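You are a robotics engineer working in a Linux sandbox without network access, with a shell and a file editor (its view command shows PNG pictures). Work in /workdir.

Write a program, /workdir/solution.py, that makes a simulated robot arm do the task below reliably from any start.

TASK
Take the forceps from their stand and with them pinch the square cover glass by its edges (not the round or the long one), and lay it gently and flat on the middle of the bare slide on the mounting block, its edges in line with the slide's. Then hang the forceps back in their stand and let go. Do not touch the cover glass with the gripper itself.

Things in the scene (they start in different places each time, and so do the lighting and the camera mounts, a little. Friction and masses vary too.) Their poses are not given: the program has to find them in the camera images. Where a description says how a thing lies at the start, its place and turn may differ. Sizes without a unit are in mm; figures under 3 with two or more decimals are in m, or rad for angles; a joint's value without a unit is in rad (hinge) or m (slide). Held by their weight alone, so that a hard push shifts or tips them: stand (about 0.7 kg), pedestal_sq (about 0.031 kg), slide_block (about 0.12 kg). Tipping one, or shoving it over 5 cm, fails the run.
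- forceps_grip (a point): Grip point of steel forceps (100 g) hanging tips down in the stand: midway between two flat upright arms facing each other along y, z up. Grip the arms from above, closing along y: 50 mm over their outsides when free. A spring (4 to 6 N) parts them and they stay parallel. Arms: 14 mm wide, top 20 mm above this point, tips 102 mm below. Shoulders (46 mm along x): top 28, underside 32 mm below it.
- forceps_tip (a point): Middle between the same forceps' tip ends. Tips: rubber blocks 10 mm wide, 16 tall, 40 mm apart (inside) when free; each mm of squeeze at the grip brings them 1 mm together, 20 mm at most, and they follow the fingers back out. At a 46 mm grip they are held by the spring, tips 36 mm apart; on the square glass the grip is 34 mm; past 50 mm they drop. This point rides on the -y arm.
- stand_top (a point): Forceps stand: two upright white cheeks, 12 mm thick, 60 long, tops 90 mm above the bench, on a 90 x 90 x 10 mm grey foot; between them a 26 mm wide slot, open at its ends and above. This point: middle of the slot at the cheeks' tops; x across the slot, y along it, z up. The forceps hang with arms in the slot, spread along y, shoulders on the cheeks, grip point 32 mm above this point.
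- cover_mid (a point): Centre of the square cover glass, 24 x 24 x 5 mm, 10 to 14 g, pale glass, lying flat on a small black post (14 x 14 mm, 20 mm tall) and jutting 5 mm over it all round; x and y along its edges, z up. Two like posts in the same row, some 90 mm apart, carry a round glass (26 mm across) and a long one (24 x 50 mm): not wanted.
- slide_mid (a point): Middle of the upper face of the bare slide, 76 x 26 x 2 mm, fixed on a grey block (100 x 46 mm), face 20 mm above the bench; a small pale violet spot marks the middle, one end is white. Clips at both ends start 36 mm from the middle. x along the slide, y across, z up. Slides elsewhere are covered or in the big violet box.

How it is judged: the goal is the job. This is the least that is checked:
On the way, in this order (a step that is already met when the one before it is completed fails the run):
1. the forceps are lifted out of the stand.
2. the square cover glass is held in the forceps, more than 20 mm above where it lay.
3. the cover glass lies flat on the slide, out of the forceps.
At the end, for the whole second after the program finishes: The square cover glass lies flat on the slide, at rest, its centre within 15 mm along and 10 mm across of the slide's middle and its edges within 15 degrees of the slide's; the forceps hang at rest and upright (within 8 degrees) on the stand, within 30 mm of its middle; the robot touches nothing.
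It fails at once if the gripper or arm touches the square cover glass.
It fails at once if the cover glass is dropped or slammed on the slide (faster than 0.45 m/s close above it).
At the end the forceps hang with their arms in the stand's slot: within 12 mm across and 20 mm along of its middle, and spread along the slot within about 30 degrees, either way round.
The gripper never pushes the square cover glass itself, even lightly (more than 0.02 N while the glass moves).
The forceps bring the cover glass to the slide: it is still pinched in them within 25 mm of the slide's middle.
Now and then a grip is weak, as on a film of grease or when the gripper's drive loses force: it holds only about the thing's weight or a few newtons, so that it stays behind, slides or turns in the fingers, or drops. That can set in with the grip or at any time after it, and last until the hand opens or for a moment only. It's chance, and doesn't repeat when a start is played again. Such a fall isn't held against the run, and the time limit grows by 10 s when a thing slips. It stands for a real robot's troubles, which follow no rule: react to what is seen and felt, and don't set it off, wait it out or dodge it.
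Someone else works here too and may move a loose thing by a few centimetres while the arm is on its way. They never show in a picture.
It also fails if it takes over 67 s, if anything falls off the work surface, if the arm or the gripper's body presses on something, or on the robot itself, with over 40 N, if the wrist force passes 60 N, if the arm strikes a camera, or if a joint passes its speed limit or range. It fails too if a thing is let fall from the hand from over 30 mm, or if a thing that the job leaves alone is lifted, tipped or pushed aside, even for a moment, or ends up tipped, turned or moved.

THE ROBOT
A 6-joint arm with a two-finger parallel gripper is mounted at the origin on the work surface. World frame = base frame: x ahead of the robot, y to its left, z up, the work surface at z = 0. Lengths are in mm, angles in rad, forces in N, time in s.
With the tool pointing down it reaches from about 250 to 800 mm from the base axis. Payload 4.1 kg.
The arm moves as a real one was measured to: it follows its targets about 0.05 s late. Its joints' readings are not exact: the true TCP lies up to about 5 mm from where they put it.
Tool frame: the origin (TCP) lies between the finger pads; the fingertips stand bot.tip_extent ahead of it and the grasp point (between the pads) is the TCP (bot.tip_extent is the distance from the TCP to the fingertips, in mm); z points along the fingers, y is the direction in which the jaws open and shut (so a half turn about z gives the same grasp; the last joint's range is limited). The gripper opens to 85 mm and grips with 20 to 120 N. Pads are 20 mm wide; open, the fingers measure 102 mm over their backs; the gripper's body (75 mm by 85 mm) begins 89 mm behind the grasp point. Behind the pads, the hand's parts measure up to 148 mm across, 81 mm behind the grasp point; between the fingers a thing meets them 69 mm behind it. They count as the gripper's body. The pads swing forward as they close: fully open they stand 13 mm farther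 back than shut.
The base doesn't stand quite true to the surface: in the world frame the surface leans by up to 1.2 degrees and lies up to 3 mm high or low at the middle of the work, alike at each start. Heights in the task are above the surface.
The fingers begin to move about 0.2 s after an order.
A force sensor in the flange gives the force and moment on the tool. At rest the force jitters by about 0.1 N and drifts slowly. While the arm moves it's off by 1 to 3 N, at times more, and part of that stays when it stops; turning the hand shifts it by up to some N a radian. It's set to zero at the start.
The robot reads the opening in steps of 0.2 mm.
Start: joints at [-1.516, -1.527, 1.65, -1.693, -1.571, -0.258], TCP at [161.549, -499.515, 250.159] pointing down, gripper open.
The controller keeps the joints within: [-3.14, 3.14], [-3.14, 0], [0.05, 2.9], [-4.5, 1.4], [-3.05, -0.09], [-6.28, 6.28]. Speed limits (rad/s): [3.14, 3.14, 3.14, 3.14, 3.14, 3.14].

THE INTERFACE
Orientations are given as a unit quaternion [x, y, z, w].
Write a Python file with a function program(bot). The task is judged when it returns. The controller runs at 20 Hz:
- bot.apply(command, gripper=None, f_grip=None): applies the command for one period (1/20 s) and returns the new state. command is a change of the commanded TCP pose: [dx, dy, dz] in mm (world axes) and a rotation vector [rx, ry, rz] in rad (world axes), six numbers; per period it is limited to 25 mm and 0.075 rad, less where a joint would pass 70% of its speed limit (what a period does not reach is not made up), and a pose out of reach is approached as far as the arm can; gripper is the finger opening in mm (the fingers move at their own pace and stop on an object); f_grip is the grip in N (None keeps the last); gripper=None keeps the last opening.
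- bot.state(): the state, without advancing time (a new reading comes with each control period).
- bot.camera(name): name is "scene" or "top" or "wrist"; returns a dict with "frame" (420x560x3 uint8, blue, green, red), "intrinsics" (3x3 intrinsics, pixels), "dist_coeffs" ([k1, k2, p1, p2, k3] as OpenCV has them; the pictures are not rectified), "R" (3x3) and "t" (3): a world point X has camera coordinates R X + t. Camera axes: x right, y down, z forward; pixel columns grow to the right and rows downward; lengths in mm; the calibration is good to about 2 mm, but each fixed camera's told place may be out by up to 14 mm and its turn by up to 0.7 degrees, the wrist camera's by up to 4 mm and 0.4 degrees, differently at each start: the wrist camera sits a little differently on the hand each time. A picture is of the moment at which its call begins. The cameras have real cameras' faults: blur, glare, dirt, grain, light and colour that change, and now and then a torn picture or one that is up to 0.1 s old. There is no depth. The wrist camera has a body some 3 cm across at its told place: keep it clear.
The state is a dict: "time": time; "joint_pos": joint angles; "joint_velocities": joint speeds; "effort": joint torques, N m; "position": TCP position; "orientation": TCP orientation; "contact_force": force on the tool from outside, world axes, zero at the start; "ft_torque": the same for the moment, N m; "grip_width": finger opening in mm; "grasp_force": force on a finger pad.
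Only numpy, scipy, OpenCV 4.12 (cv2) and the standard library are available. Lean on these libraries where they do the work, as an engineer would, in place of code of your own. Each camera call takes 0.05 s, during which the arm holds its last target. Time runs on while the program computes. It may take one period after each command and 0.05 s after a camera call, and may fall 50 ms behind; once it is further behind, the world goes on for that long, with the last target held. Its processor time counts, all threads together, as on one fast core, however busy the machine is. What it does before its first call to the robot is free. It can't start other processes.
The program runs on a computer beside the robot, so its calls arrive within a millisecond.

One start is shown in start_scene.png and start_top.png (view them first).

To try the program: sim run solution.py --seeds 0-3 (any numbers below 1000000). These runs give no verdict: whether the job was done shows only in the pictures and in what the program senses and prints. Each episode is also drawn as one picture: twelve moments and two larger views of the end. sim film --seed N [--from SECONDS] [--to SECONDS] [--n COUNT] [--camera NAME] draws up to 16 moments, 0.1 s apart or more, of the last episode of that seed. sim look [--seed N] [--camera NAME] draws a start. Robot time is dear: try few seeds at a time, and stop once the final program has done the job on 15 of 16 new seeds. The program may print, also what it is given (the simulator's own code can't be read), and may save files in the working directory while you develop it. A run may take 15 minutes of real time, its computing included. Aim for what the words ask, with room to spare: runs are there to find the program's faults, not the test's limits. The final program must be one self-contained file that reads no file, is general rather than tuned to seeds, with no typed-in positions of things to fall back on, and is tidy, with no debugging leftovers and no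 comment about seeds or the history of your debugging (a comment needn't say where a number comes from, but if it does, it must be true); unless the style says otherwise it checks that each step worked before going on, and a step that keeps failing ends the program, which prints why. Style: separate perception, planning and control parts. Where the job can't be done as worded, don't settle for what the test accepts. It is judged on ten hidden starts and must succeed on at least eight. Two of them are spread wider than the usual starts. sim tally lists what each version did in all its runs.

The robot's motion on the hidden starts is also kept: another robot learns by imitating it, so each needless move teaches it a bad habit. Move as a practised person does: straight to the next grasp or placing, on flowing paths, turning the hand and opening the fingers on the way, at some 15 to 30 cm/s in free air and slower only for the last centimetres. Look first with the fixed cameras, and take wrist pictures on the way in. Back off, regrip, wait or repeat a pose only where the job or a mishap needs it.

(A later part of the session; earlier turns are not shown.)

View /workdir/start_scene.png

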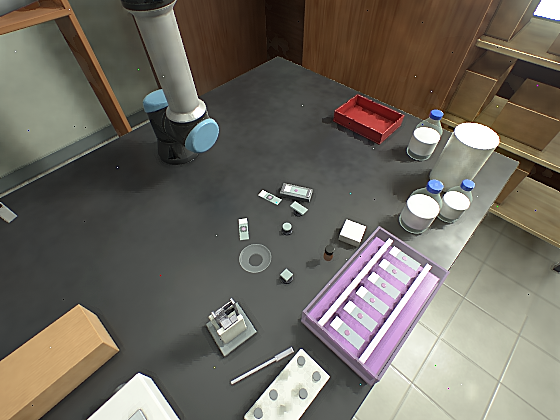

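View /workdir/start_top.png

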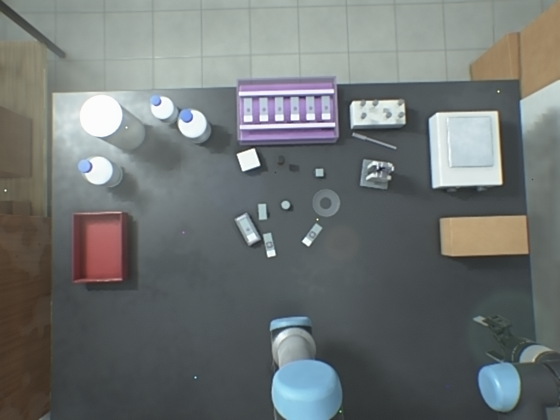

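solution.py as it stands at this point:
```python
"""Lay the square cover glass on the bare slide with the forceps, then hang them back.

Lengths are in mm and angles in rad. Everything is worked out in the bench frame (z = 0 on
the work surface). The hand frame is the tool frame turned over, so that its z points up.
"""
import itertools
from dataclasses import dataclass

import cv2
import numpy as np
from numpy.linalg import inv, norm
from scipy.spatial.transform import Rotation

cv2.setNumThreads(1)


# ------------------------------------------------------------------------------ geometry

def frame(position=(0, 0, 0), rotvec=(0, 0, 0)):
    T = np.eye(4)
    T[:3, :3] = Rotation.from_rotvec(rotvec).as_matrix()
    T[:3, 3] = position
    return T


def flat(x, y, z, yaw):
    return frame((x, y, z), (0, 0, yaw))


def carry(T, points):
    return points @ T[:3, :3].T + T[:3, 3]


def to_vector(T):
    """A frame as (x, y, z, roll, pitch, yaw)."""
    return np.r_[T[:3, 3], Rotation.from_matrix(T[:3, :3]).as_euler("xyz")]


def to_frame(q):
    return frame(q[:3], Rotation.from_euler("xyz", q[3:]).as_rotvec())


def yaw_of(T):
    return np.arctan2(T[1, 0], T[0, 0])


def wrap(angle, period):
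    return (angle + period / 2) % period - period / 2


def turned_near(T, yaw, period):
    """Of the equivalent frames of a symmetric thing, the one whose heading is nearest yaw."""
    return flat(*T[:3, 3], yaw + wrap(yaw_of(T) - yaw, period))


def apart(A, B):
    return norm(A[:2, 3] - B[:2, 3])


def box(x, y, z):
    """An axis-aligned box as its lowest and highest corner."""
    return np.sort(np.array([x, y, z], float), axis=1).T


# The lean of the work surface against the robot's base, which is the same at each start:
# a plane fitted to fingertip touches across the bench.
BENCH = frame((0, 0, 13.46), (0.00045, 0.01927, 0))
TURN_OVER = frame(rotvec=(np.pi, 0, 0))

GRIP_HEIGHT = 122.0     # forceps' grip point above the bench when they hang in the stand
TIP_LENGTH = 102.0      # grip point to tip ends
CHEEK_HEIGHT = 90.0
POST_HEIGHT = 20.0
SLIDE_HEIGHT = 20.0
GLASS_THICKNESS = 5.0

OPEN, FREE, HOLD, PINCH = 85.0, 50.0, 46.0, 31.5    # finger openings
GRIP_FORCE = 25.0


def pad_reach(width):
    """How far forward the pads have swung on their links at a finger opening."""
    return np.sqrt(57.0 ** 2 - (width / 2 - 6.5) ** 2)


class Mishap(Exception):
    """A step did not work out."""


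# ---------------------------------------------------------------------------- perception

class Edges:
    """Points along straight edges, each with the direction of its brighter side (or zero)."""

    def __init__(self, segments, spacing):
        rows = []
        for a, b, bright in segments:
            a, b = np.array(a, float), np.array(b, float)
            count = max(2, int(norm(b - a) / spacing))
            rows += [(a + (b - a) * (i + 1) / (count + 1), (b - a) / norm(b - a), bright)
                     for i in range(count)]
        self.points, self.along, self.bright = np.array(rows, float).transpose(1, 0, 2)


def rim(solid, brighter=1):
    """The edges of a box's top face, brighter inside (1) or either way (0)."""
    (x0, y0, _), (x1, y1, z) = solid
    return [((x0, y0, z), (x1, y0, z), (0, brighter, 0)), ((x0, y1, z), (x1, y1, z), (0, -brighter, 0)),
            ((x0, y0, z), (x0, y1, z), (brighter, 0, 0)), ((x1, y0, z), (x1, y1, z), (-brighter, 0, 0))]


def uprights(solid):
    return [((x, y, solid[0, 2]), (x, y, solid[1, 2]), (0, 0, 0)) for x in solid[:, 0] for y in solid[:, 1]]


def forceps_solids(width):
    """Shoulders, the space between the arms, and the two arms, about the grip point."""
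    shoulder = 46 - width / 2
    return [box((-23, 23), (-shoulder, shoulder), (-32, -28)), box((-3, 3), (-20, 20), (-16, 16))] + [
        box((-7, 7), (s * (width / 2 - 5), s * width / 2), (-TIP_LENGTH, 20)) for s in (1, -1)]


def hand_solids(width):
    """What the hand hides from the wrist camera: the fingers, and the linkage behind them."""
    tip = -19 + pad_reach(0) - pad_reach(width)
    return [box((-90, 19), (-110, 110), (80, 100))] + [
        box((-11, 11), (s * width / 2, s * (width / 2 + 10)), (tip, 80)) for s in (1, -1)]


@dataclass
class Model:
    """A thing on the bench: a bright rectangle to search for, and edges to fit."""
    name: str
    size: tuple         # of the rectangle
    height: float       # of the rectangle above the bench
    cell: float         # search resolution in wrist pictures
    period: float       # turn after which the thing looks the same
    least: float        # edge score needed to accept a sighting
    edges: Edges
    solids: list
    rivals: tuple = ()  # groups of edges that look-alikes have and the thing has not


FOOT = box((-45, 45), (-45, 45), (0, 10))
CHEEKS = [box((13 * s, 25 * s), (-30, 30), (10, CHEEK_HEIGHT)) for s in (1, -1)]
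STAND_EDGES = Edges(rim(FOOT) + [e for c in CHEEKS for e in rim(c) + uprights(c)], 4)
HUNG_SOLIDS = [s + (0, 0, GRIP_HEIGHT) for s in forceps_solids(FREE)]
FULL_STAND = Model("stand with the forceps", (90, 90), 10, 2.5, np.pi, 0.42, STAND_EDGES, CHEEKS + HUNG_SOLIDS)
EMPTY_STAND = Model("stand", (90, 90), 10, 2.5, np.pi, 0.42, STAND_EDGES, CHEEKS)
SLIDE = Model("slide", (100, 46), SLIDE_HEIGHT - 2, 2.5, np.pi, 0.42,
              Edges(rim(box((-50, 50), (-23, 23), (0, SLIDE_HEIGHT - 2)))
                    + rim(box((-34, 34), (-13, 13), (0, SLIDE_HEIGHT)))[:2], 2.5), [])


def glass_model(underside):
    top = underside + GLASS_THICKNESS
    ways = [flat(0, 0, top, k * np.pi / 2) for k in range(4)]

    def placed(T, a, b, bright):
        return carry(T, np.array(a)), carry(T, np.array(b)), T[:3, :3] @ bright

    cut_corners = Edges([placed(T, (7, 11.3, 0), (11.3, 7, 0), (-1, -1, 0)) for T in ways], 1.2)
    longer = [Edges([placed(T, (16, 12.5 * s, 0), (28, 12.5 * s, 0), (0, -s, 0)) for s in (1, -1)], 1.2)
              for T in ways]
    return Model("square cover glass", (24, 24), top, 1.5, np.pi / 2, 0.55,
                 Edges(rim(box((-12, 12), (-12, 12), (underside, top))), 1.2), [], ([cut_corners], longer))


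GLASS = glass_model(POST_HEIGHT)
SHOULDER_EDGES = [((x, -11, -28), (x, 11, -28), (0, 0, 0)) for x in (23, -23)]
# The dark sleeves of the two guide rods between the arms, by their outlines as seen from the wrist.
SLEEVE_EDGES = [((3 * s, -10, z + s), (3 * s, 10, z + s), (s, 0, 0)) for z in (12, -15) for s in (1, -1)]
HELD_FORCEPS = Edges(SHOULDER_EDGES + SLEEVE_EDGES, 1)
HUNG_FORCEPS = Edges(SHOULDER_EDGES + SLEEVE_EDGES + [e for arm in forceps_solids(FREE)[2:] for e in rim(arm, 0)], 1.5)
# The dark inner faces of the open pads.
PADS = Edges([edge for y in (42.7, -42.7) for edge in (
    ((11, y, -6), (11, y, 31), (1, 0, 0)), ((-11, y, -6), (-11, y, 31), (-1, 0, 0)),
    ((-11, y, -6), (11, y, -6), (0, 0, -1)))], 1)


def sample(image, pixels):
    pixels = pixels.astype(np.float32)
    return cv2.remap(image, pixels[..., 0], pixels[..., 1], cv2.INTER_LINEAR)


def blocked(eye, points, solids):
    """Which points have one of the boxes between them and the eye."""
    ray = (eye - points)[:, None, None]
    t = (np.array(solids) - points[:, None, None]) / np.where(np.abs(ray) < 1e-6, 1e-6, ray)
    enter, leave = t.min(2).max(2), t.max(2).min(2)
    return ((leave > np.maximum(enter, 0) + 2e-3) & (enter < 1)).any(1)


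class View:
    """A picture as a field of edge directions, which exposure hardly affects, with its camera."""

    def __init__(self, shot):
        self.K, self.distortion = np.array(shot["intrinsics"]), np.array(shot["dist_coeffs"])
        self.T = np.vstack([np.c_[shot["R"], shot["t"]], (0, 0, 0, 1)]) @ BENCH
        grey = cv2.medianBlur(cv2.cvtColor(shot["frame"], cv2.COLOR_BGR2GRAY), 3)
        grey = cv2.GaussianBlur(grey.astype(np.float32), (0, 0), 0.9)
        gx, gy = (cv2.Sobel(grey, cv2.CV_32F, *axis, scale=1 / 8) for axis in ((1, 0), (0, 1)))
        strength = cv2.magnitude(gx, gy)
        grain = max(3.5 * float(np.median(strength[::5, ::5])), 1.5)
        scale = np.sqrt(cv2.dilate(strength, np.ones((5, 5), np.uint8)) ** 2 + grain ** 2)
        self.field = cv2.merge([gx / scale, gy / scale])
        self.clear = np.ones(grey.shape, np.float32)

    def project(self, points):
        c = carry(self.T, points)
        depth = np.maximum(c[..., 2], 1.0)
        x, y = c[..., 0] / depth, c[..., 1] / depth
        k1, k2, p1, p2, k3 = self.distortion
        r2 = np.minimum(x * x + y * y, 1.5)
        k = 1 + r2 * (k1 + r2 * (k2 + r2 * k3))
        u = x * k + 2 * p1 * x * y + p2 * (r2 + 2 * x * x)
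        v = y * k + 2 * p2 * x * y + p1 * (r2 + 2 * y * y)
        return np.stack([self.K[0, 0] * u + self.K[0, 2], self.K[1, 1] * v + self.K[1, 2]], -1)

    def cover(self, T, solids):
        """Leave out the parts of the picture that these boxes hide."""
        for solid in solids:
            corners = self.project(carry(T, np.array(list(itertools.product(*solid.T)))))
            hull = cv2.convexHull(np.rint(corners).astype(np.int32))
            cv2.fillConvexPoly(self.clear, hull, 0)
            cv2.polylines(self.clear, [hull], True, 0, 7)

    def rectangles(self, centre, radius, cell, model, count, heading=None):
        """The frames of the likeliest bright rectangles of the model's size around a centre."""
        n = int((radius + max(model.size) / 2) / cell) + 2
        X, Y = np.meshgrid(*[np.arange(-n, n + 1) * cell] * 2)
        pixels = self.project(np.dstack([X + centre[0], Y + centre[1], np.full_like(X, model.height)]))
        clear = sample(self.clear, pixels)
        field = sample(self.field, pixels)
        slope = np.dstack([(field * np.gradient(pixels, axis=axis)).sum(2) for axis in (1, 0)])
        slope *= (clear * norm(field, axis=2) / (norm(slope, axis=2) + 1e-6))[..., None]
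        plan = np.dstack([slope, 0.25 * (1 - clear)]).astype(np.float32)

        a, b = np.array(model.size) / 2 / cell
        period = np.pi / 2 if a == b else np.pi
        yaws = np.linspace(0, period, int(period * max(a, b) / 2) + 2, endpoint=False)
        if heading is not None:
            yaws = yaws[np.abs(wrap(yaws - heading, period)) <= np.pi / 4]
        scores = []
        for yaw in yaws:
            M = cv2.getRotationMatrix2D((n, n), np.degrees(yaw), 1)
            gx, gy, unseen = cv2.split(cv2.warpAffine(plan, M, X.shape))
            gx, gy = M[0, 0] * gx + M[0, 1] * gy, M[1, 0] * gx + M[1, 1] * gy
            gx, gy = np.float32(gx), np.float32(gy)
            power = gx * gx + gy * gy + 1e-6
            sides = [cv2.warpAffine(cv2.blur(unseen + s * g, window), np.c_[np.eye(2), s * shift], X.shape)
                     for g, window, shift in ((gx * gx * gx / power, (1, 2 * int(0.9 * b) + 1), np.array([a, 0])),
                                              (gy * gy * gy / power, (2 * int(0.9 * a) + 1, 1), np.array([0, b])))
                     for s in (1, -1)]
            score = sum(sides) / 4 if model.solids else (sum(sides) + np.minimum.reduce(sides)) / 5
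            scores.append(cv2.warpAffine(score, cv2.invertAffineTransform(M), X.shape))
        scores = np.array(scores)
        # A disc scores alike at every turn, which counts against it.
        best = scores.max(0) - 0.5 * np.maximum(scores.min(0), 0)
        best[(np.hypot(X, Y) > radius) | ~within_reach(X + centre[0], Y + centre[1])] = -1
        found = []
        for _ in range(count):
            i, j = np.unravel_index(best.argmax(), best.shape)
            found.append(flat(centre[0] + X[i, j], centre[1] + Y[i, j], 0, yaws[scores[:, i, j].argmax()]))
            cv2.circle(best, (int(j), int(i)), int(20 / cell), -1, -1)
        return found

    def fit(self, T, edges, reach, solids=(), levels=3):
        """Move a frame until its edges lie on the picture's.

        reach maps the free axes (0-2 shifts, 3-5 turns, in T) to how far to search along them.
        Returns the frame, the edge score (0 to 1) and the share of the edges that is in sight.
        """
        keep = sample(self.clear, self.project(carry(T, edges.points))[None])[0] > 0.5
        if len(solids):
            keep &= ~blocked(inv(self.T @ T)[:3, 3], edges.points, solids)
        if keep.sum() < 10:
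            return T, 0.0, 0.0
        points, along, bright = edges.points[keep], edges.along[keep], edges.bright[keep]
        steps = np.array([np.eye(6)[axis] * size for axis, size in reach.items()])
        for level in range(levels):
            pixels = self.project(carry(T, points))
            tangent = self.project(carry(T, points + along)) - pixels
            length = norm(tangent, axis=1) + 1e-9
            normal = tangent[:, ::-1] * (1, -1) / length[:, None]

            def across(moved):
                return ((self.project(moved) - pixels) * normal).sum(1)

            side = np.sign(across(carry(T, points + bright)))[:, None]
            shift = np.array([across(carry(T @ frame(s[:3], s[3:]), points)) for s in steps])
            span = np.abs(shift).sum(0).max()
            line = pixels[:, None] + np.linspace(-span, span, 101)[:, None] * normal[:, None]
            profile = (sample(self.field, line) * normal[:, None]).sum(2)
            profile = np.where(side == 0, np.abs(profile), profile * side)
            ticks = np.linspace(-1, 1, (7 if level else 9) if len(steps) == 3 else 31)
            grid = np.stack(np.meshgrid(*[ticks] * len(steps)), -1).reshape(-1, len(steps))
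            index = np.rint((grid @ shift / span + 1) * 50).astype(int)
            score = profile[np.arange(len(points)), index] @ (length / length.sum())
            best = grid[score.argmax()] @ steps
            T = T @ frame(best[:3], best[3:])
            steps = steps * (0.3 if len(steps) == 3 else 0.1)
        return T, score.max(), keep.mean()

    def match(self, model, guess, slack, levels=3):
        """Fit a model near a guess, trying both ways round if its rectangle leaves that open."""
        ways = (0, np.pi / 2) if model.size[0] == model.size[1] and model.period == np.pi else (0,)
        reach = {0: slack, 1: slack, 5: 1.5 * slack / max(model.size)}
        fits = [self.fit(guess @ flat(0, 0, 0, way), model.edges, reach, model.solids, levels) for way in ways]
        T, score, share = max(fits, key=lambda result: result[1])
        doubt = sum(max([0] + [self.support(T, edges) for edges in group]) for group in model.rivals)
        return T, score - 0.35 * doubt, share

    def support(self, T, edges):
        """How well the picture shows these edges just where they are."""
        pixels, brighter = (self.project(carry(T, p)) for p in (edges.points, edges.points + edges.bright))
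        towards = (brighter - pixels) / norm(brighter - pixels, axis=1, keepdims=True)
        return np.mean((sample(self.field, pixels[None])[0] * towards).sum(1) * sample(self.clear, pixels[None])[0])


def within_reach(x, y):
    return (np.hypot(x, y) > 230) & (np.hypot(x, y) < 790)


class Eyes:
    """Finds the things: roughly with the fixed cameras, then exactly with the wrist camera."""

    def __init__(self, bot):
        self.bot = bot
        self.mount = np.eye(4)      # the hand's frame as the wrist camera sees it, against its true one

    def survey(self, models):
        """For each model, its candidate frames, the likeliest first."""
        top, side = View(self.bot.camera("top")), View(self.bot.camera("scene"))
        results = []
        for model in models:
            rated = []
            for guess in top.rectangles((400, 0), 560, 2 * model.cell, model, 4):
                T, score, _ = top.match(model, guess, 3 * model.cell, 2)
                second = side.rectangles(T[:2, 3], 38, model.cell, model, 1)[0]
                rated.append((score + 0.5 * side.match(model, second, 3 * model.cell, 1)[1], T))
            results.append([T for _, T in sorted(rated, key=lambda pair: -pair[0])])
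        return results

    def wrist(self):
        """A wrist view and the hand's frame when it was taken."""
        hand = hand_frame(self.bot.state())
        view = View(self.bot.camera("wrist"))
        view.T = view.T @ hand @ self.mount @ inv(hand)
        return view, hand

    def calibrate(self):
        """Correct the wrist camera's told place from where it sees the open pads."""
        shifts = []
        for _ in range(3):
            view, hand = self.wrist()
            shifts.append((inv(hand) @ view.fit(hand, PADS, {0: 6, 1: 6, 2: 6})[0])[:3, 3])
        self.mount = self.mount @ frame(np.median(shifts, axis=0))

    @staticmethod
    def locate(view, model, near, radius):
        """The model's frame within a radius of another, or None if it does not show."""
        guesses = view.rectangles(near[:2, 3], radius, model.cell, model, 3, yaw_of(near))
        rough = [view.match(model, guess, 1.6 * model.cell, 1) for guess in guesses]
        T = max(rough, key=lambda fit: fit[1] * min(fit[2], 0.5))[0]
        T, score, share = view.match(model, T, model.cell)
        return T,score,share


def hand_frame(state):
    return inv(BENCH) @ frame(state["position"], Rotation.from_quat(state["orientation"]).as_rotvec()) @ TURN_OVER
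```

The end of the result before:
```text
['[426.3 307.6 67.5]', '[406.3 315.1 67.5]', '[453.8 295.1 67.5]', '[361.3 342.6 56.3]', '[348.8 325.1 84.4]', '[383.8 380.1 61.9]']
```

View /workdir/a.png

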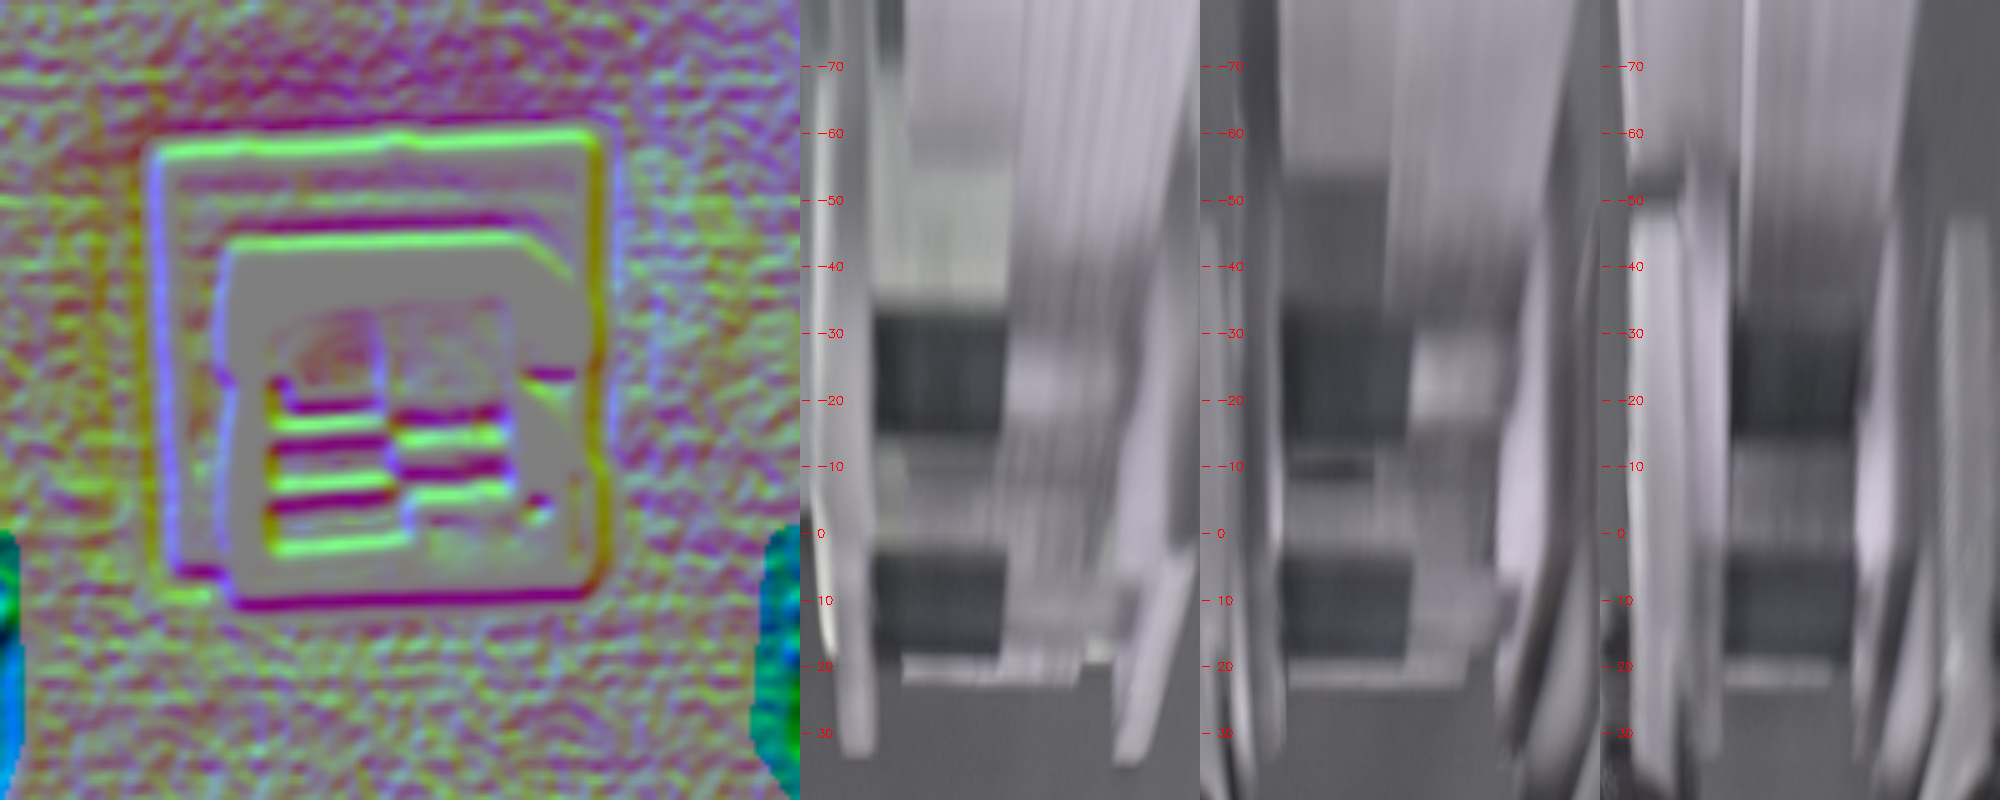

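```bash
cd /workdir; python3 - <<'E'
s=open('solution.py').read()
a=s.index('SHOULDER_EDGES =');b=s.index('# The dark inner')
s=s[:a]+'''

def forceps_edges(side):
    """The ends of the shoulders, and the dark sleeves of the two guide rods, which sit on one arm."""
    return ([((x, -11, -28), (x, 11, -28), (0, 0, 0)) for x in (23, -23)]
            + [((3 * s, side, z - 1.2 * s), (3 * s, 10 * side, z - 1.2 * s), (s, 0, 0))
               for z in (11, -24) for s in (1, -1) for _ in range(2)])


ARM_TOPS = [edge for arm in forceps_solids(FREE)[2:] for edge in rim(arm, 0)]
HELD_FORCEPS = [Edges(forceps_edges(side), 1.5) for side in (1, -1)]
HUNG_FORCEPS = [Edges(forceps_edges(side) + ARM_TOPS, 1.5) for side in (1, -1)]
'''+s[b:]
a=s.index('    def match(');b=s.index('    def support')
s=s[:a]+'''    def match(self, model, guess, levels=3):
        """Fit a model near a guess, trying both ways round if its rectangle leaves that open."""
        ways = (0, np.pi / 2) if model.size[0] == model.size[1] and model.period == np.pi else (0,)
        slack = 0.14 * min(model.size)
        T = best_fit(self.fit(guess @ flat(0, 0, 0, way), model.edges, {0: slack, 1: slack}, model.solids, 1)
                     for way in ways)[0]
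        reach = {0: model.cell, 1: model.cell, 5: 4 * model.cell / max(model.size)}
        T, score, share = self.fit(T, model.edges, reach, model.solids, levels)
        doubt = sum(max([0] + [self.support(T, edges) for edges in group]) for group in model.rivals)
        return T, score - 0.35 * doubt, share

'''+s[b:]
s=s.replace('''def within_reach''','''def best_fit(fits):
    """The fit with the best score, discounting those that have little in sight."""
    return max(fits, key=lambda fit: fit[1] * min(fit[2], 0.4))


def within_reach''')
s=s.replace("np.pi / 2, 0.55,","np.pi / 2, 0.44,")
a=s.index('class Eyes')
s=s[:a]+'''def hand_frame(state):
    return inv(BENCH) @ frame(state["position"], Rotation.from_quat(state["orientation"]).as_rotvec()) @ TURN_OVER


class Eyes:
    """Finds the things: roughly with the fixed cameras, then exactly with the wrist camera."""

    def __init__(self, bot):
        self.bot = bot
        self.mount = np.eye(4)      # where the wrist camera sees the hand, in the hand frame

    def survey(self, models):
        """For each model the frames where the fixed cameras show it, the likeliest first."""
        top, side = View(self.bot.camera("top")), View(self.bot.camera("scene"))
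        results = []
        for model in models:
            fits = [top.match(model, guess, 2) for guess in top.rectangles((400, 0), 560, 2 * model.cell, model, 4)]
            rated = []
            for T, score, _ in fits:
                if score > 0.75 * model.least:
                    again = side.match(model, side.rectangles(T[:2, 3], 38, model.cell, model, 1)[0], 1)[1]
                    rated.append((score + 0.5 * max(again, 0.7 * score), T))
            results.append([T for rating, T in sorted(rated, key=lambda pair: -pair[0]) if rating > 1.3 * model.least])
        return results

    def wrist(self):
        """A wrist view, with the hand's frame and the finger opening when it was taken."""
        state = self.bot.state()
        view, hand = View(self.bot.camera("wrist")), hand_frame(state)
        view.T = view.T @ hand @ self.mount @ inv(hand)
        return view, hand, state["grip_width"]

    def calibrate(self):
        """Correct the wrist camera's told place from where it sees the open pads."""
        shifts = []
        for _ in range(3):
            view, hand, _ = self.wrist()
            shifts.append((inv(hand) @ view.fit(hand, PADS, {0: 6, 1: 6, 2: 6})[0])[:3, 3])
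        self.mount = self.mount @ frame(np.median(shifts, axis=0))

    @staticmethod
    def locate(view, model, near, radius):
        """The model's frame within a radius of another frame, or None if it does not show."""
        guesses = view.rectangles(near[:2, 3], radius, model.cell, model, 3, yaw_of(near))
        T, score, share = view.match(model, best_fit(view.match(model, guess, 1) for guess in guesses)[0])
        trace("locate", model.name, T, score, share)
        return T if score > model.least and share > 0.3 else None

    @staticmethod
    def hung_forceps(view, stand):
        """The grip point's frame of the forceps in the stand, or None if they do not show."""
        middle = stand @ frame((0, 0, GRIP_HEIGHT))
        T, score, _ = best_fit(view.fit(middle, edges, {0: 7, 1: 8}, levels=2) for edges in HUNG_FORCEPS)
        trace("hung", "", inv(middle) @ T, score, 0)
        return T if score > 0.33 else None


class Hold:
    """Where the forceps sit in the hand, followed with the wrist camera."""

    def __init__(self, view, hand, width):
        """Start from a view taken while the gripped forceps still rest on the stand."""
        seat = frame((0, 0, GRIP_HEIGHT - hand[2, 3] - SEATING))
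        fits = [view.fit(hand @ seat, edges, {0: 7, 4: 0.04}, levels=2) + (edges,) for edges in HELD_FORCEPS]
        T, score, _, self.edges = best_fit(fits)
        self.seen = inv(hand @ self.swing(width)) @ T
        self.seat = frame((self.seen[0, 3], 0, seat[2, 3]))
        self.slip = np.eye(4)
        trace("seat", "", self.seen, score, to_vector(self.seen)[4])

    @staticmethod
    def swing(width):
        return frame((0, 0, pad_reach(HOLD) - pad_reach(width)))

    def grip(self, width):
        """The forceps' grip point in the hand frame."""
        return self.swing(width) @ self.slip @ self.seat

    def tips(self, width):
        return self.grip(width) @ frame((0, 0, -TIP_LENGTH))

    def measure(self, view, hand, width):
        """How the forceps have slid and turned between the pads, or None if they do not show."""
        base = hand @ self.swing(width)
        stay = view.fit(base @ self.slip @ self.seen, self.edges, {2: 2, 4: 0.03}, levels=1)
        move = view.fit(base @ self.slip @ self.seen @ frame((0, 0, -10)), self.edges, {2: 20, 4: 0.25}, levels=1)
        move = view.fit(move[0], self.edges, {2: 3, 4: 0.04}, levels=1)
        T, score, _ = move if move[1] > stay[1] + 0.05 else stay
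        slip = inv(base) @ T @ inv(self.seen)
        trace("slip", "%.2f %.3f" % (slip[2, 3], to_vector(slip)[4]), slip, score, stay[1])
        return slip if score > 0.3 else None

    def differs(self, slip):
        change = to_vector(inv(self.slip) @ slip)
        return abs(change[2]) > 1.6 or abs(change[4]) > 0.035


# ------------------------------------------------------------------------------ planning

PERIOD = 0.05
TRAVEL_SPEED = 260.0
TURN_SPEED = 1.1
ACCELERATION = 600.0
SIDEWAYS = np.array([1, 1, 0, 1, 1, 1.0])
UP = np.array([0, 0, 1, 0, 0, 0.0])

GRASP_HEIGHT = GRIP_HEIGHT - 3      # of the hand, a little deep to leave room for slip
SEATING = 1.0                       # how far the closing pads take the forceps down with them
OVER_FORCEPS = 178.0                # hand height at which the fingers clear the hung forceps
OVER_STAND = CHEEK_HEIGHT + 16      # tip height that clears the stand
OVER_CLUTTER = 80.0                 # tip height that clears the bottle and boxes on the bench
TIP_MARGIN = 0.9                    # tip ends above the glass's underside, so that the glass lands first
LOOK_OFFSET = (-15, 0, 26)          # tips against their goal where the shoulders leave it in view


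@dataclass
class Stroke:
    """A straight move that speeds up, cruises and slows down smoothly."""
    change: np.ndarray
    start: float
    duration: float
    ramp: float
    bow: np.ndarray

    def offset(self, time):
        def run(t):
            u = np.clip(t / self.ramp, 0, 1)
            return self.ramp * (u ** 3 - u ** 4 / 2) + max(t - self.ramp, 0)

        cruise = self.duration - self.ramp
        done = (run(time - self.start) - run(time - self.start - cruise)) / cruise
        return self.change * done + self.bow * 4 * done * (1 - done)


class Path:
    """The hand's way as a sum of strokes: they overlap, so corners and corrections flow."""

    def __init__(self, q):
        self.origin, self.strokes, self.clock = q, [], 0.0

    def at(self, time):
        return self.origin + sum(stroke.offset(time) for stroke in self.strokes)

    @property
    def goal(self):
        return self.origin + sum(stroke.change for stroke in self.strokes)

    @property
    def end(self):
        return max([self.clock] + [stroke.start + stroke.duration for stroke in self.strokes])

    def advance(self):
        self.clock += PERIOD
        for stroke in [s for s in self.strokes if s.start + s.duration <= self.clock]:
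            self.origin = self.origin + stroke.change
        self.strokes = [s for s in self.strokes if s.start + s.duration > self.clock]
        return self.at(self.clock)

    def stop(self):
        self.origin, self.strokes = self.at(self.clock), []

    def add(self, change, speed=TRAVEL_SPEED, start=0.0, end=0.0, bow=np.zeros(6), stretch=False):
        """Add a stroke that starts no sooner than start and ends no sooner than end; return its end.

        Spare time is waited out before the stroke, or, with stretch, spread over it.
        """
        length = max(norm(change[:3]) + norm(bow), norm(change[3:]) * speed / TURN_SPEED)
        ramp = max(min(speed / ACCELERATION, np.sqrt(length / ACCELERATION)), 0.12)
        duration = max(length / speed, ramp) + ramp
        start = max(start, self.clock)
        if stretch and start + duration < end:
            duration = end - start
            ramp = duration / 2
        start = max(start, end - duration)
        self.strokes.append(Stroke(change, start, duration, ramp, bow))
        return start + duration

    def change_to(self, T):
        change = to_vector(T) - self.goal
        change[3:] = wrap(change[3:], 2 * np.pi)
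        return change

    def time_above(self, height):
        """When the way first rises above a height."""
        return next((t for t in np.arange(self.clock, self.end, PERIOD) if self.at(t)[2] >= height), self.end)


def nearest_on_line(a, b, point):
    along = np.clip((point - a) @ (b - a) / max((b - a) @ (b - a), 1e-6), 0, 1)
    return a + along * (b - a)


def bow_round_base(a, b):
    """The sideways bulge that keeps a straight way from passing close to the robot's base."""
    nearest = nearest_on_line(a, b, np.zeros(2))
    lack = max(min(norm(a), norm(b), 330) - norm(nearest), 0)
    return np.r_[nearest / norm(nearest) * lack, 0, 0, 0, 0]


def carrying_height(start, goal, stand):
    """The tip height for a way between two places: higher where it passes the stand."""
    nearest = nearest_on_line(start[:2, 3], goal[:2, 3], stand[:2, 3])
    return OVER_STAND if norm(nearest - stand[:2, 3]) < 120 else OVER_CLUTTER


# ------------------------------------------------------------------------------- control

class ForcepsLost(Mishap):
    pass


class GlassLost(Mishap):
    pass


class Slipped(Mishap):
    pass


class Arm:
    """Follows the path, works the fingers, and watches the forces."""

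    def __init__(self, bot):
        self.bot, self.state = bot, bot.state()
        self.command = hand_frame(self.state)
        self.path = Path(to_vector(self.command))
        self.width = OPEN
        self.forces = [self.state["contact_force"]] * 10
        self.squeezes = [0.0] * 3
        self.spring = None          # the forceps' spring force, while they are held
        self.pinching = False

    @property
    def hand(self):
        return hand_frame(self.state)

    def step(self):
        target = to_frame(self.path.advance())
        shift = target[:3, 3] - self.command[:3, 3]
        turn = Rotation.from_matrix(target[:3, :3] @ self.command[:3, :3].T).as_rotvec()
        shift, turn = shift / max(1, norm(shift) / 22), turn / max(1, norm(turn) / 0.07)
        self.command = frame(self.command[:3, 3] + shift) @ frame(rotvec=turn) @ frame(-self.command[:3, 3]) @ self.command
        self.state = self.bot.apply(np.r_[BENCH[:3, :3] @ shift, BENCH[:3, :3] @ turn],
                                    gripper=self.width, f_grip=GRIP_FORCE)
        self.forces = self.forces[1:] + [self.state["contact_force"]]
        self.squeezes = self.squeezes[1:] + [self.state["grasp_force"]]
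        if self.spring and max(self.squeezes) < 1:
            self.path.stop()
            self.spring, self.pinching = None, False
            raise ForcepsLost("the forceps slipped out of the fingers")
        if self.pinching and not self.feels_glass() and self.state["grip_width"] < PINCH + 1:
            self.path.stop()
            self.pinching = False
            raise GlassLost("the cover glass slipped out of the forceps")

    def feels_glass(self):
        return max(self.squeezes) > self.spring + 4

    def push(self):
        """The force that has come on over the last few periods."""
        return self.forces[-1] - np.median(self.forces[2:7], axis=0)

    def run(self, until=None, limit=14.0):
        """Follow the path up to a time, or to its end; back off from a push above the limit."""
        until = self.path.end if until is None else until
        while self.path.clock < until - PERIOD / 2:
            self.step()
            if norm(self.push()) > limit:
                self.path.stop()
                self.path.add(15 * UP)
                self.wait(0.4)
                raise Mishap("the hand ran into something")

    def wait(self, seconds):
        for _ in range(round(seconds / PERIOD)):
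            self.step()

    def move_fingers(self, width, speed):
        """Order the fingers to an opening at a speed; they follow 0.2 s later."""
        while self.width != width:
            gap = width - self.width
            self.width = width if abs(gap) <= speed * PERIOD else self.width + np.sign(gap) * speed * PERIOD
            self.step()

    def touch_down(self, depth, speed=6.0):
        """Creep on down from the end of the path until something is felt. Returns whether it was."""
        slow = self.path.end - 0.1
        self.path.add(-depth * UP, speed, start=slow - 0.1)
        self.run(slow, limit=7)
        while self.path.strokes:
            self.step()
            if self.push()[2] > 1.8:
                self.path.stop()
                self.path.origin[2] = self.hand[2, 3]
                return True
        return False


# ---------------------------------------------------------------------------------- task

class Job:
    """The steps of the job, each checked, and what to do when one goes wrong."""

    def __init__(self, bot):
        self.eyes = Eyes(bot)
        self.eyes.calibrate()
        self.stands, self.glasses, self.slides = self.first_look()
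        self.arm = Arm(bot)
        self.path = self.arm.path
        self.glass_model = GLASS
        self.hold = None
        self.laid = False
        self.in_slot = False

    def first_look(self):
        models = (FULL_STAND, GLASS, SLIDE)
        found = [[] for _ in models]
        for _ in range(3):
            found = [old or new for old, new in zip(found, self.eyes.survey(models))]
            if all(found):
                trace("survey", str([len(f) for f in found]), found[1][0], 0, 0)
                return found
        raise Mishap("the fixed cameras do not show the " + models[found.index([])].name)

    def look(self):
        """A wrist view without what the hand hides; also checks the forceps for slip."""
        view, hand, width = self.eyes.wrist()
        if self.hold:
            slip = self.hold.measure(view, hand, width)
            if slip is not None and self.hold.differs(slip):
                self.hold.slip = slip
                raise Slipped("the forceps slid in the fingers")
            view.cover(hand @ self.hold.grip(width), forceps_solids(width))
        if self.arm.pinching:
            view.cover(hand @ self.hold.tips(width), [box((-14, 14), (-12, 12), (-1, 4))])
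        view.cover(hand, hand_solids(width))
        return view, hand

    def approach(self, model, places, station, leave=0.0):
        """Travel towards a thing, homing in on it with wrist pictures on the way.

        places lists where it may be, and is updated; station gives the hand's frame, short of the
        thing, for a frame of the thing. The way starts once the hand is above the height leave.
        Returns the last view, with the hand still moving in.
        """
        path = self.path
        change = path.change_to(station(places[0])) * SIDEWAYS
        bow = bow_round_base(path.goal[:2], (path.goal + change)[:2])
        arrival = path.add(change, start=path.time_above(leave), bow=bow)
        sighted = False
        for lead in (0.85, 0.4, 0.1) + (0,) * 7:
            self.arm.run(max(arrival - lead, path.clock + 2 * PERIOD))
            view, hand = self.look()
            found = self.eyes.locate(view, model, places[0], 85)
            if found is None:
                if path.clock > arrival + 0.2 and not sighted:
                    break
                continue
            steady = sighted and apart(found, places[0]) < 2.5
            places[0], sighted = found, True
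            goal = station(found)
            change = path.change_to(goal)
            if norm(change[:2]) > 3 or path.clock < arrival - 0.25:
                arrival = path.add(change * SIDEWAYS, end=arrival, stretch=True)
            else:
                path.add(change * SIDEWAYS, end=path.clock + 0.3, stretch=True)
            if abs(change[2]) > 0.1:
                path.add(change * UP, 150, end=arrival + 0.25)
            if steady and apart(hand, goal) < 12:
                return view
        if not sighted:
            places.append(places.pop(0))
        raise Mishap("the wrist camera does not show the " + model.name + " clearly")

    def rise(self, tip_height):
        """Start lifting the forceps' tips to a height; returns the hand's height there."""
        height = tip_height - self.hold.tips(self.arm.width)[2, 3]
        if height > self.path.goal[2]:
            self.path.add((height - self.path.goal[2]) * UP, 200)
        return height

    def take_forceps(self):
        arm, path = self.arm, self.path
        arm.width = OPEN
        if path.goal[2] < OVER_FORCEPS:
            arm.wait(0.3)
            path.add((OVER_FORCEPS + 10 - path.goal[2]) * UP)

        def square_on(T):
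            return turned_near(T, np.arctan2(T[1, 3], T[0, 3]), np.pi)

        heading = yaw_of(square_on(self.stands[0]))
        view = self.approach(FULL_STAND, self.stands,
                             lambda T: turned_near(T, heading, np.pi) @ frame((0, 0, OVER_FORCEPS)), OVER_FORCEPS - 20)
        stand = turned_near(self.stands[0], heading, np.pi)
        forceps = self.eyes.hung_forceps(view, stand)
        x, y = (stand if forceps is None else forceps)[:2, 3]
        path.add(path.change_to(flat(x, y, GRASP_HEIGHT, yaw_of(stand))), 120, start=path.end - 0.3)
        arm.width = 68.0
        arm.run(path.end - 0.35)
        arm.move_fingers(HOLD, 70)
        arm.wait(0.3)
        if not 2 < arm.squeezes[-1] < 12:
            raise Mishap("the fingers did not close on the forceps")
        arm.spring = arm.squeezes[-1]
        self.hold, self.in_slot = Hold(*self.eyes.wrist()), True

    def leave_stand(self):
        """Lift the forceps out of the slot, making sure on the way that they have come along."""
        height = self.rise(OVER_STAND)
        self.arm.run(self.path.time_above(height - 40))
        self.look()
        self.in_slot = False
        return height - 9

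    def pinch_glass(self):
        arm, path, model = self.arm, self.path, self.glass_model
        arm.width = HOLD
        if self.in_slot:
            leave = self.leave_stand()
        else:
            leave = self.rise(carrying_height(arm.hand, self.glasses[0], self.stands[0])) - 30
        heading = yaw_of(turned_near(self.glasses[0], path.goal[5], np.pi / 2))

        def pinch(glass, offset=(0, 0, 0)):
            tips = turned_near(glass, heading, np.pi / 2) @ frame((0, 0, model.height - GLASS_THICKNESS + TIP_MARGIN))
            return tips @ frame(offset) @ inv(self.hold.tips(PINCH))

        self.approach(model, self.glasses, lambda glass: pinch(glass, LOOK_OFFSET), leave)
        self.settle_on(pinch(self.glasses[0]))
        arm.run(path.end - 0.1, limit=7)
        self.look()
        arm.move_fingers(PINCH, 45)
        arm.wait(0.3)
        if not arm.feels_glass():
            raise Mishap("the forceps closed on nothing")
        self.look()
        arm.pinching = True

    def settle_on(self, goal):
        """From the looking place, move in over the goal and down on to it."""
        change, start = self.path.change_to(goal), self.path.end - 0.25
        over = self.path.add(change * SIDEWAYS, 80, start=start)
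        self.path.add(change * UP, 55, start=start, end=over + 0.2)

    def lay_glass(self):
        arm, path = self.arm, self.path
        height = carrying_height(arm.hand, self.slides[0], self.stands[0])
        leave = self.rise(height) - (12 if apart(arm.hand, self.stands[0]) < 120 else height - 45)
        heading = yaw_of(turned_near(self.slides[0], path.goal[5], np.pi / 2))

        def lay(slide, offset):
            tips = turned_near(slide, heading, np.pi / 2) @ frame((0, 0, SLIDE_HEIGHT + TIP_MARGIN))
            return tips @ frame(offset) @ inv(self.hold.tips(PINCH))

        self.approach(SLIDE, self.slides, lambda slide: lay(slide, LOOK_OFFSET), leave)
        doubt = 2.0 if np.allclose(self.hold.slip, np.eye(4)) else 5.0
        self.settle_on(lay(self.slides[0], (0, 0, doubt)))
        if not arm.touch_down(2 * doubt + 1):
            raise Mishap("the cover glass did not meet the slide")
        trace("touch", "%.2f" % (arm.hand @ self.hold.tips(PINCH))[2, 3], arm.hand, 0, 0)
        arm.pinching, self.laid = False, True
        arm.move_fingers(36.5, 25)
        arm.move_fingers(HOLD - 2, 80)
        arm.wait(0.15)
        if arm.feels_glass():
            raise Mishap("the forceps did not let go of the cover glass")

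    def hang_forceps(self):
        arm, path = self.arm, self.path
        arm.width = HOLD
        heading = yaw_of(turned_near(self.stands[0], path.goal[5], np.pi))

        def hang(stand, lift):
            return turned_near(stand, heading, np.pi) @ frame((0, 0, GRIP_HEIGHT + lift)) @ inv(self.hold.grip(HOLD))

        if not self.in_slot:
            clear = OVER_STAND + TIP_LENGTH - GRIP_HEIGHT
            leave = self.rise(OVER_STAND) - (10 if apart(arm.hand, self.stands[0]) < 150 else 60)
            self.approach(EMPTY_STAND, self.stands, lambda stand: hang(stand, clear), leave)
        doubt = 1.5 if np.allclose(self.hold.slip, np.eye(4)) else 4.0
        path.add(path.change_to(hang(self.stands[0], doubt)), 140, start=path.end - 0.15)
        touched = arm.touch_down(2 * doubt, 10)
        trace("hang", "%.2f %s" % ((arm.hand @ self.hold.grip(HOLD))[2, 3], touched), arm.hand, 0, 0)
        arm.spring, self.hold, self.in_slot = None, None, False
        arm.move_fingers(54.0, 60)
        arm.width = OPEN
        arm.wait(0.2)

    def withdraw(self):
        self.path.add((OVER_FORCEPS - self.path.goal[2]) * UP, 180)
        self.arm.run()
        view, _ = self.look()
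        stand = self.eyes.locate(view, FULL_STAND, self.stands[0], 30)
        if stand is None or self.eyes.hung_forceps(view, turned_near(stand, self.path.goal[5], np.pi)) is None:
            print("The last picture does not confirm that the forceps hang in the stand.")

    def next_step(self):
        if self.hold is None:
            return None if self.laid else self.take_forceps
        if self.arm.pinching:
            return self.lay_glass
        if self.laid or not np.allclose(self.hold.slip, np.eye(4)):
            return self.hang_forceps
        return self.pinch_glass

    def run(self):
        failures = {}
        while (step := self.next_step()) is not None:
            trace("step", step.__name__, self.arm.hand, 0, 0)
            try:
                step()
            except Mishap as mishap:
                print(f"{self.arm.state['time']:.1f} s, {step.__name__}: {mishap}")
                failures[step] = failures.get(step, 0) + 1
                if failures[step] > 4:
                    raise Mishap(f"{step.__name__} keeps failing")
                self.path.stop()
                if isinstance(mishap, ForcepsLost):
                    self.hold = None
        self.withdraw()


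def program(bot):
    try:
        Job(bot).run()
        print("Done: the cover glass is on the slide and the forceps are back.")
    except Mishap as mishap:
        print("Stopped:", mishap)


def trace(*a):
    pass
'''
open('solution.py','w').write(s)
E
cat > dev_tail.py <<'E'

import pickle, time as _t, traceback
_program=program
_L={'pics':[],'log':[],'tr':[]}
class _B:
    def __init__(s,b): s.b=b; s.tip_extent=b.tip_extent
    def state(s): return s.b.state()
    def apply(s,c,gripper=None,f_grip=None):
        st=s.b.apply(c,gripper=gripper,f_grip=f_grip);_L['log'].append((st,np.array(c),gripper));_L['t']=st['time'];return st
    def camera(s,n):
        st=s.b.state();c=s.b.camera(n);_L['pics'].append((n,st,c));_L['t']=st['time'];return c
def trace(kind,name,T,score,share):
    _L['tr'].append((len(_L['pics'])-1,kind,name,T,score,share))
    print('%.2f #%d %s %s [%.1f %.1f %.1f %.1f] %.2f %.2f'%(_L['t'],len(_L['pics'])-1,kind,name[:14],*T[:3,3],np.degrees(yaw_of(T)),score,share))
def program(bot):
    try: _program(_B(bot))
    except Exception: traceback.print_exc(file=__import__('sys').stdout)
    finally: pickle.dump(_L,open('/workdir/d/run_%d.pkl'%_t.time_ns(),'wb'))
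E
cat > go.sh <<'E'
cat solution.py dev_tail.py $2 > dev.py; sim run dev.py --seeds $1
E
sh go.sh 0-1
```

```text
seed 0: ran (25.25 s, 0.3 s of it while the program computed)
  peaks (forces smoothed over 0.04 s; joint_speed as a share of its limit): {'wrist_N': 6.27, 'joint_speed': 0.37}
  printed:
    0.20 #4 survey [1, 2, 1] [602.7 -57.6 0.0 -3.6] 0.00 0.00
    0.20 #4 step take_forceps [157.0 -499.4 240.0 -72.1] 0.00 0.00
    3.50 #5 locate stand with the [428.3 307.0 0.0 154.6] 0.54 0.57
    4.00 #6 locate stand with the [428.1 307.2 0.0 154.7] 0.51 0.62
    4.35 #7 locate stand with the [428.0 308.6 0.0 154.8] 0.58 0.53
    4.35 #7 hung  [0.6 8.5 0.0 -0.0] 0.49 0.00
    5.45 #8 seat  [0.2 -0.0 1.5 -0.0] 0.70 -0.02
    5.45 #8 step pinch_glass [432.4 316.0 119.4 -25.2] 0.00 0.00
    5.95 #9 slip 0.54 0.018 [-0.0 0.0 0.5 0.0] 0.70 0.70
    7.30 #10 slip -0.54 -0.012 [0.0 0.0 -0.5 -0.0] 0.71 0.71
    7.30 #10 locate square cover g [599.5 -63.0 0.0 -3.6] 0.42 1.00
    7.80 #11 slip -0.00 0.000 [0.0 0.0 -0.0 -0.0] 0.73 0.73
    7.80 #11 locate square cover g [598.8 -63.6 0.0 -3.6] 0.44 1.00
    8.15 #12 slip -0.40 -0.012 [0.0 -0.0 -0.4 -0.0] 0.67 0.67
    8.15 #12 locate square cover g [597.8 -61.9 0.0 -10.3] 0.49 1.00
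    8.65 #13 slip -0.54 -0.012 [0.0 -0.0 -0.5 0.0] 0.67 0.67
    8.65 #13 locate square cover g [598.1 -61.0 0.0 -9.9] 0.51 1.00
    9.25 #14 slip 0.27 0.024 [-0.0 -0.0 0.3 0.0] 0.62 0.62
    9.95 #15 slip -0.00 -0.002 [0.0 -0.0 -0.0 -0.0] 0.68 0.68
    9.95 #15 step lay_glass [598.0 -61.0 123.1 -9.9] 0.00 0.00
    10.40 #16 slip -0.13 0.002 [-0.0 0.0 -0.1 0.0] 0.66 0.66
    10.40 #16 locate slide [490.8 -118.0 0.0 21.8] 0.00 0.00
    10.90 #17 slip -0.53 0.008 [-0.0 -0.0 -0.5 -0.0] 0.65 0.65
    10.90 #17 locate slide [452.3 -36.5 0.0 -6.3] 0.22 0.45
    11.25 #18 slip -0.00 -0.004 [0.0 -0.0 -0.0 0.0] 0.68 0.68
    11.25 #18 locate slide [480.9 -121.0 0.0 15.7] 0.75 0.52
    11.55 #19 slip -0.53 0.008 [-0.0 -0.0 -0.5 0.0] 0.68 0.68
    11.55 #19 locate slide [480.6 -121.3 0.0 15.7] 0.73 0.60
    12.40 #19 touch 21.03 [480.4 -121.3 123.2 15.7] 0.00 0.00
    12.85 #19 step hang_forceps [480.4 -121.3 123.1 15.7] 0.00 0.00
    14.40 #20 slip -5.20 -0.013 [0.1 0.0 -5.2 0.0] 0.61 0.40
    14.4 s, hang_forceps: the forceps slid in the fingers
    14.40 #20 step hang_forceps [449.1 134.7 206.4 -8.7] 0.00 0.00
    14.65 #21 slip -0.34 -0.008 [-0.0 0.0 -0.3 -0.0] 0.68 0.33
    14.7 s, hang_forceps: the forceps slid in the fingers
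    14.65 #21 step hang_forceps [447.2 150.1 210.2 -10.2] 0.00 0.00
    14.90 #22 slip -0.20 -0.002 [-0.1 0.0 -0.2 -0.0] 0.72 0.72
    14.90 #22 locate stand [427.6 307.0 0.0 155.1] 0.52 0.77
    15.40 #23 slip -0.60 -0.012 [-0.0 -0.0 -0.6 0.0] 0.67 0.67
    15.40 #23 locate stand [428.1 308.6 0.0 155.3] 0.56 0.44
    15.75 #24 slip 0.07 0.022 [-0.1 -0.0 0.1 0.0] 0.55 0.55
    15.75 #24 locate stand [429.1 308.2 0.0 -115.4] 0.49 0.53
    18.2 s, hang_forceps: the hand ran into something
    18.20 #24 step hang_forceps [429.1 308.1 196.3 64.6] 0.00 0.00
    18.30 #25 slip 8.33 0.022 [-0.3 0.0 8.3 0.0] 0.68 -0.02
    18.3 s, hang_forceps: the forceps slid in the fingers
    18.30 #25 step hang_forceps [428.9 308.1 197.0 64.6] 0.00 0.00
    18.45 #26 slip 8.47 0.024 [-0.3 -0.0 8.5 0.0] 0.63 0.63
    18.45 #26 locate stand [427.7 306.5 0.0 154.6] 0.65 0.52
    18.60 #27 slip 8.33 0.022 [-0.3 0.0 8.3 0.0] 0.60 0.60
    18.60 #27 locate stand [427.6 306.2 0.0 154.5] 0.65 0.50
    22.90 #27 hang 122.01 True [427.3 306.3 112.1 154.5] 0.00 0.00
    23.90 #28 locate stand with the [429.5 305.5 0.0 154.6] 0.63 0.51
    23.90 #28 hung  [3.5 -0.1 0.0 -0.0] 0.59 0.00
    Done: the cover glass is on the slide and the forceps are back.
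seed 1: ran (21.67 s, 0.27 s of it while the program computed)
  peaks (forces smoothed over 0.04 s; joint_speed as a share of its limit): {'wrist_N': 5.13, 'joint_speed': 0.18}
  printed:
    0.20 #4 survey [1, 1, 1] [617.7 147.4 0.0 -1.4] 0.00 0.00
    0.20 #4 step take_forceps [157.0 -499.4 240.0 -72.1] 0.00 0.00
    1.87 #5 locate stand with the [493.4 -201.1 0.0 22.9] 0.81 0.63
    2.37 #6 locate stand with the [494.5 -200.9 0.0 22.9] 0.81 0.61
    2.72 #7 locate stand with the [494.9 -200.9 0.0 22.9] 0.75 0.50
    2.72 #7 hung  [-4.1 7.5 0.0 -0.0] 0.51 0.00
    3.82 #8 seat  [6.4 0.0 1.5 -0.0] 0.67 -0.01
    3.82 #8 step pinch_glass [488.5 -195.9 119.5 22.9] 0.00 0.00
    4.32 #9 slip -3.90 0.078 [0.1 0.0 -3.9 -0.0] 0.75 0.64
    4.3 s, pinch_glass: the forceps slid in the fingers
    4.32 #9 step hang_forceps [488.2 -195.5 167.3 22.9] 0.00 0.00
    5.62 #9 hang 118.34 True [488.7 -203.5 120.7 22.9] 0.00 0.00
    5.97 #9 step take_forceps [488.7 -203.5 120.7 22.9] 0.00 0.00
    6.37 #10 locate stand with the [495.0 -200.9 0.0 23.1] 0.69 0.44
    6.67 #11 locate stand with the [495.0 -201.2 0.0 23.5] 0.70 0.46
    6.67 #11 hung  [-7.0 1.2 0.0 0.0] 0.51 0.00
    8.07 #12 seat  [-1.1 0.0 1.5 -0.0] 0.46 0.01
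    8.07 #12 step pinch_glass [488.5 -203.3 119.5 23.5] 0.00 0.00
    8.57 #13 slip -26.08 -0.044 [-0.2 -0.0 -26.1 -0.0] 0.80 0.49
    8.6 s, pinch_glass: the forceps slid in the fingers
    8.57 #13 step hang_forceps [488.2 -202.9 167.2 23.5] 0.00 0.00
    9.77 #13 hang 117.94 False [497.1 -200.3 142.5 23.5] 0.00 0.00
    10.12 #13 step take_forceps [497.2 -200.3 142.5 23.5] 0.00 0.00
    10.52 #14 locate stand with the [495.4 -200.8 0.0 23.3] 0.58 0.46
    10.67 #15 locate stand with the [495.5 -200.7 0.0 23.1] 0.63 0.51
    10.67 #15 hung  [-1.1 0.7 0.0 0.0] 0.43 0.00
    11.97 #16 seat  [0.4 0.0 1.5 0.0] 0.48 0.02
    11.97 #16 step pinch_glass [494.5 -200.7 119.5 23.1] 0.00 0.00
    12.47 #17 slip -2.98 -0.155 [0.1 -0.0 -3.0 -0.0] 0.60 0.40
    12.5 s, pinch_glass: the forceps slid in the fingers
    12.47 #17 step hang_forceps [494.2 -200.4 167.3 23.1] 0.00 0.00
    13.47 #17 hang 121.42 True [495.5 -200.8 122.9 23.1] 0.00 0.00
    13.82 #17 step take_forceps [495.5 -200.7 122.9 23.1] 0.00 0.00
    14.22 #18 locate stand with the [496.0 -200.2 0.0 22.9] 0.65 0.46
    14.62 #19 locate stand with the [495.7 -200.4 0.0 22.7] 0.67 0.48
    14.62 #19 hung  [-5.0 0.6 0.0 -0.0] 0.51 0.00
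    16.02 #20 seat  [0.1 -0.0 1.5 -0.0] 0.42 -0.00
    16.02 #20 step pinch_glass [491.1 -202.1 119.5 22.7] 0.00 0.00
    16.52 #21 slip -31.67 -0.047 [0.3 0.0 -31.7 -0.0] 0.62 0.35
    16.5 s, pinch_glass: the forceps slid in the fingers
    16.52 #21 step hang_forceps [490.8 -201.8 167.3 22.7] 0.00 0.00
    17.67 #21 hang 117.93 False [496.7 -200.0 148.1 22.7] 0.00 0.00
    18.02 #21 step take_forceps [496.7 -200.0 148.1 22.7] 0.00 0.00
    18.42 #22 locate stand with the [495.6 -200.6 0.0 22.9] 0.58 0.52
    18.57 #23 locate stand with the [495.1 -200.8 0.0 22.9] 0.57 0.52
    18.57 #23 hung  [-0.3 6.9 0.0 -0.0] 0.48 0.00
    19.82 #24 seat  [0.1 -0.0 1.5 0.0] 0.54 -0.00
    19.82 #24 step pinch_glass [492.4 -194.9 119.5 22.9] 0.00 0.00
    20.32 #25 slip -24.60 -0.025 [0.2 0.0 -24.6 0.0] 0.76 0.43
    20.3 s, pinch_glass: the forceps slid in the fingers
    Stopped: pinch_glass keeps failing
seed 0 drawn, picture: /workdir/pics/film_20_0.png
seed 1 drawn, picture: /workdir/pics/film_20_1.png
2 run
```

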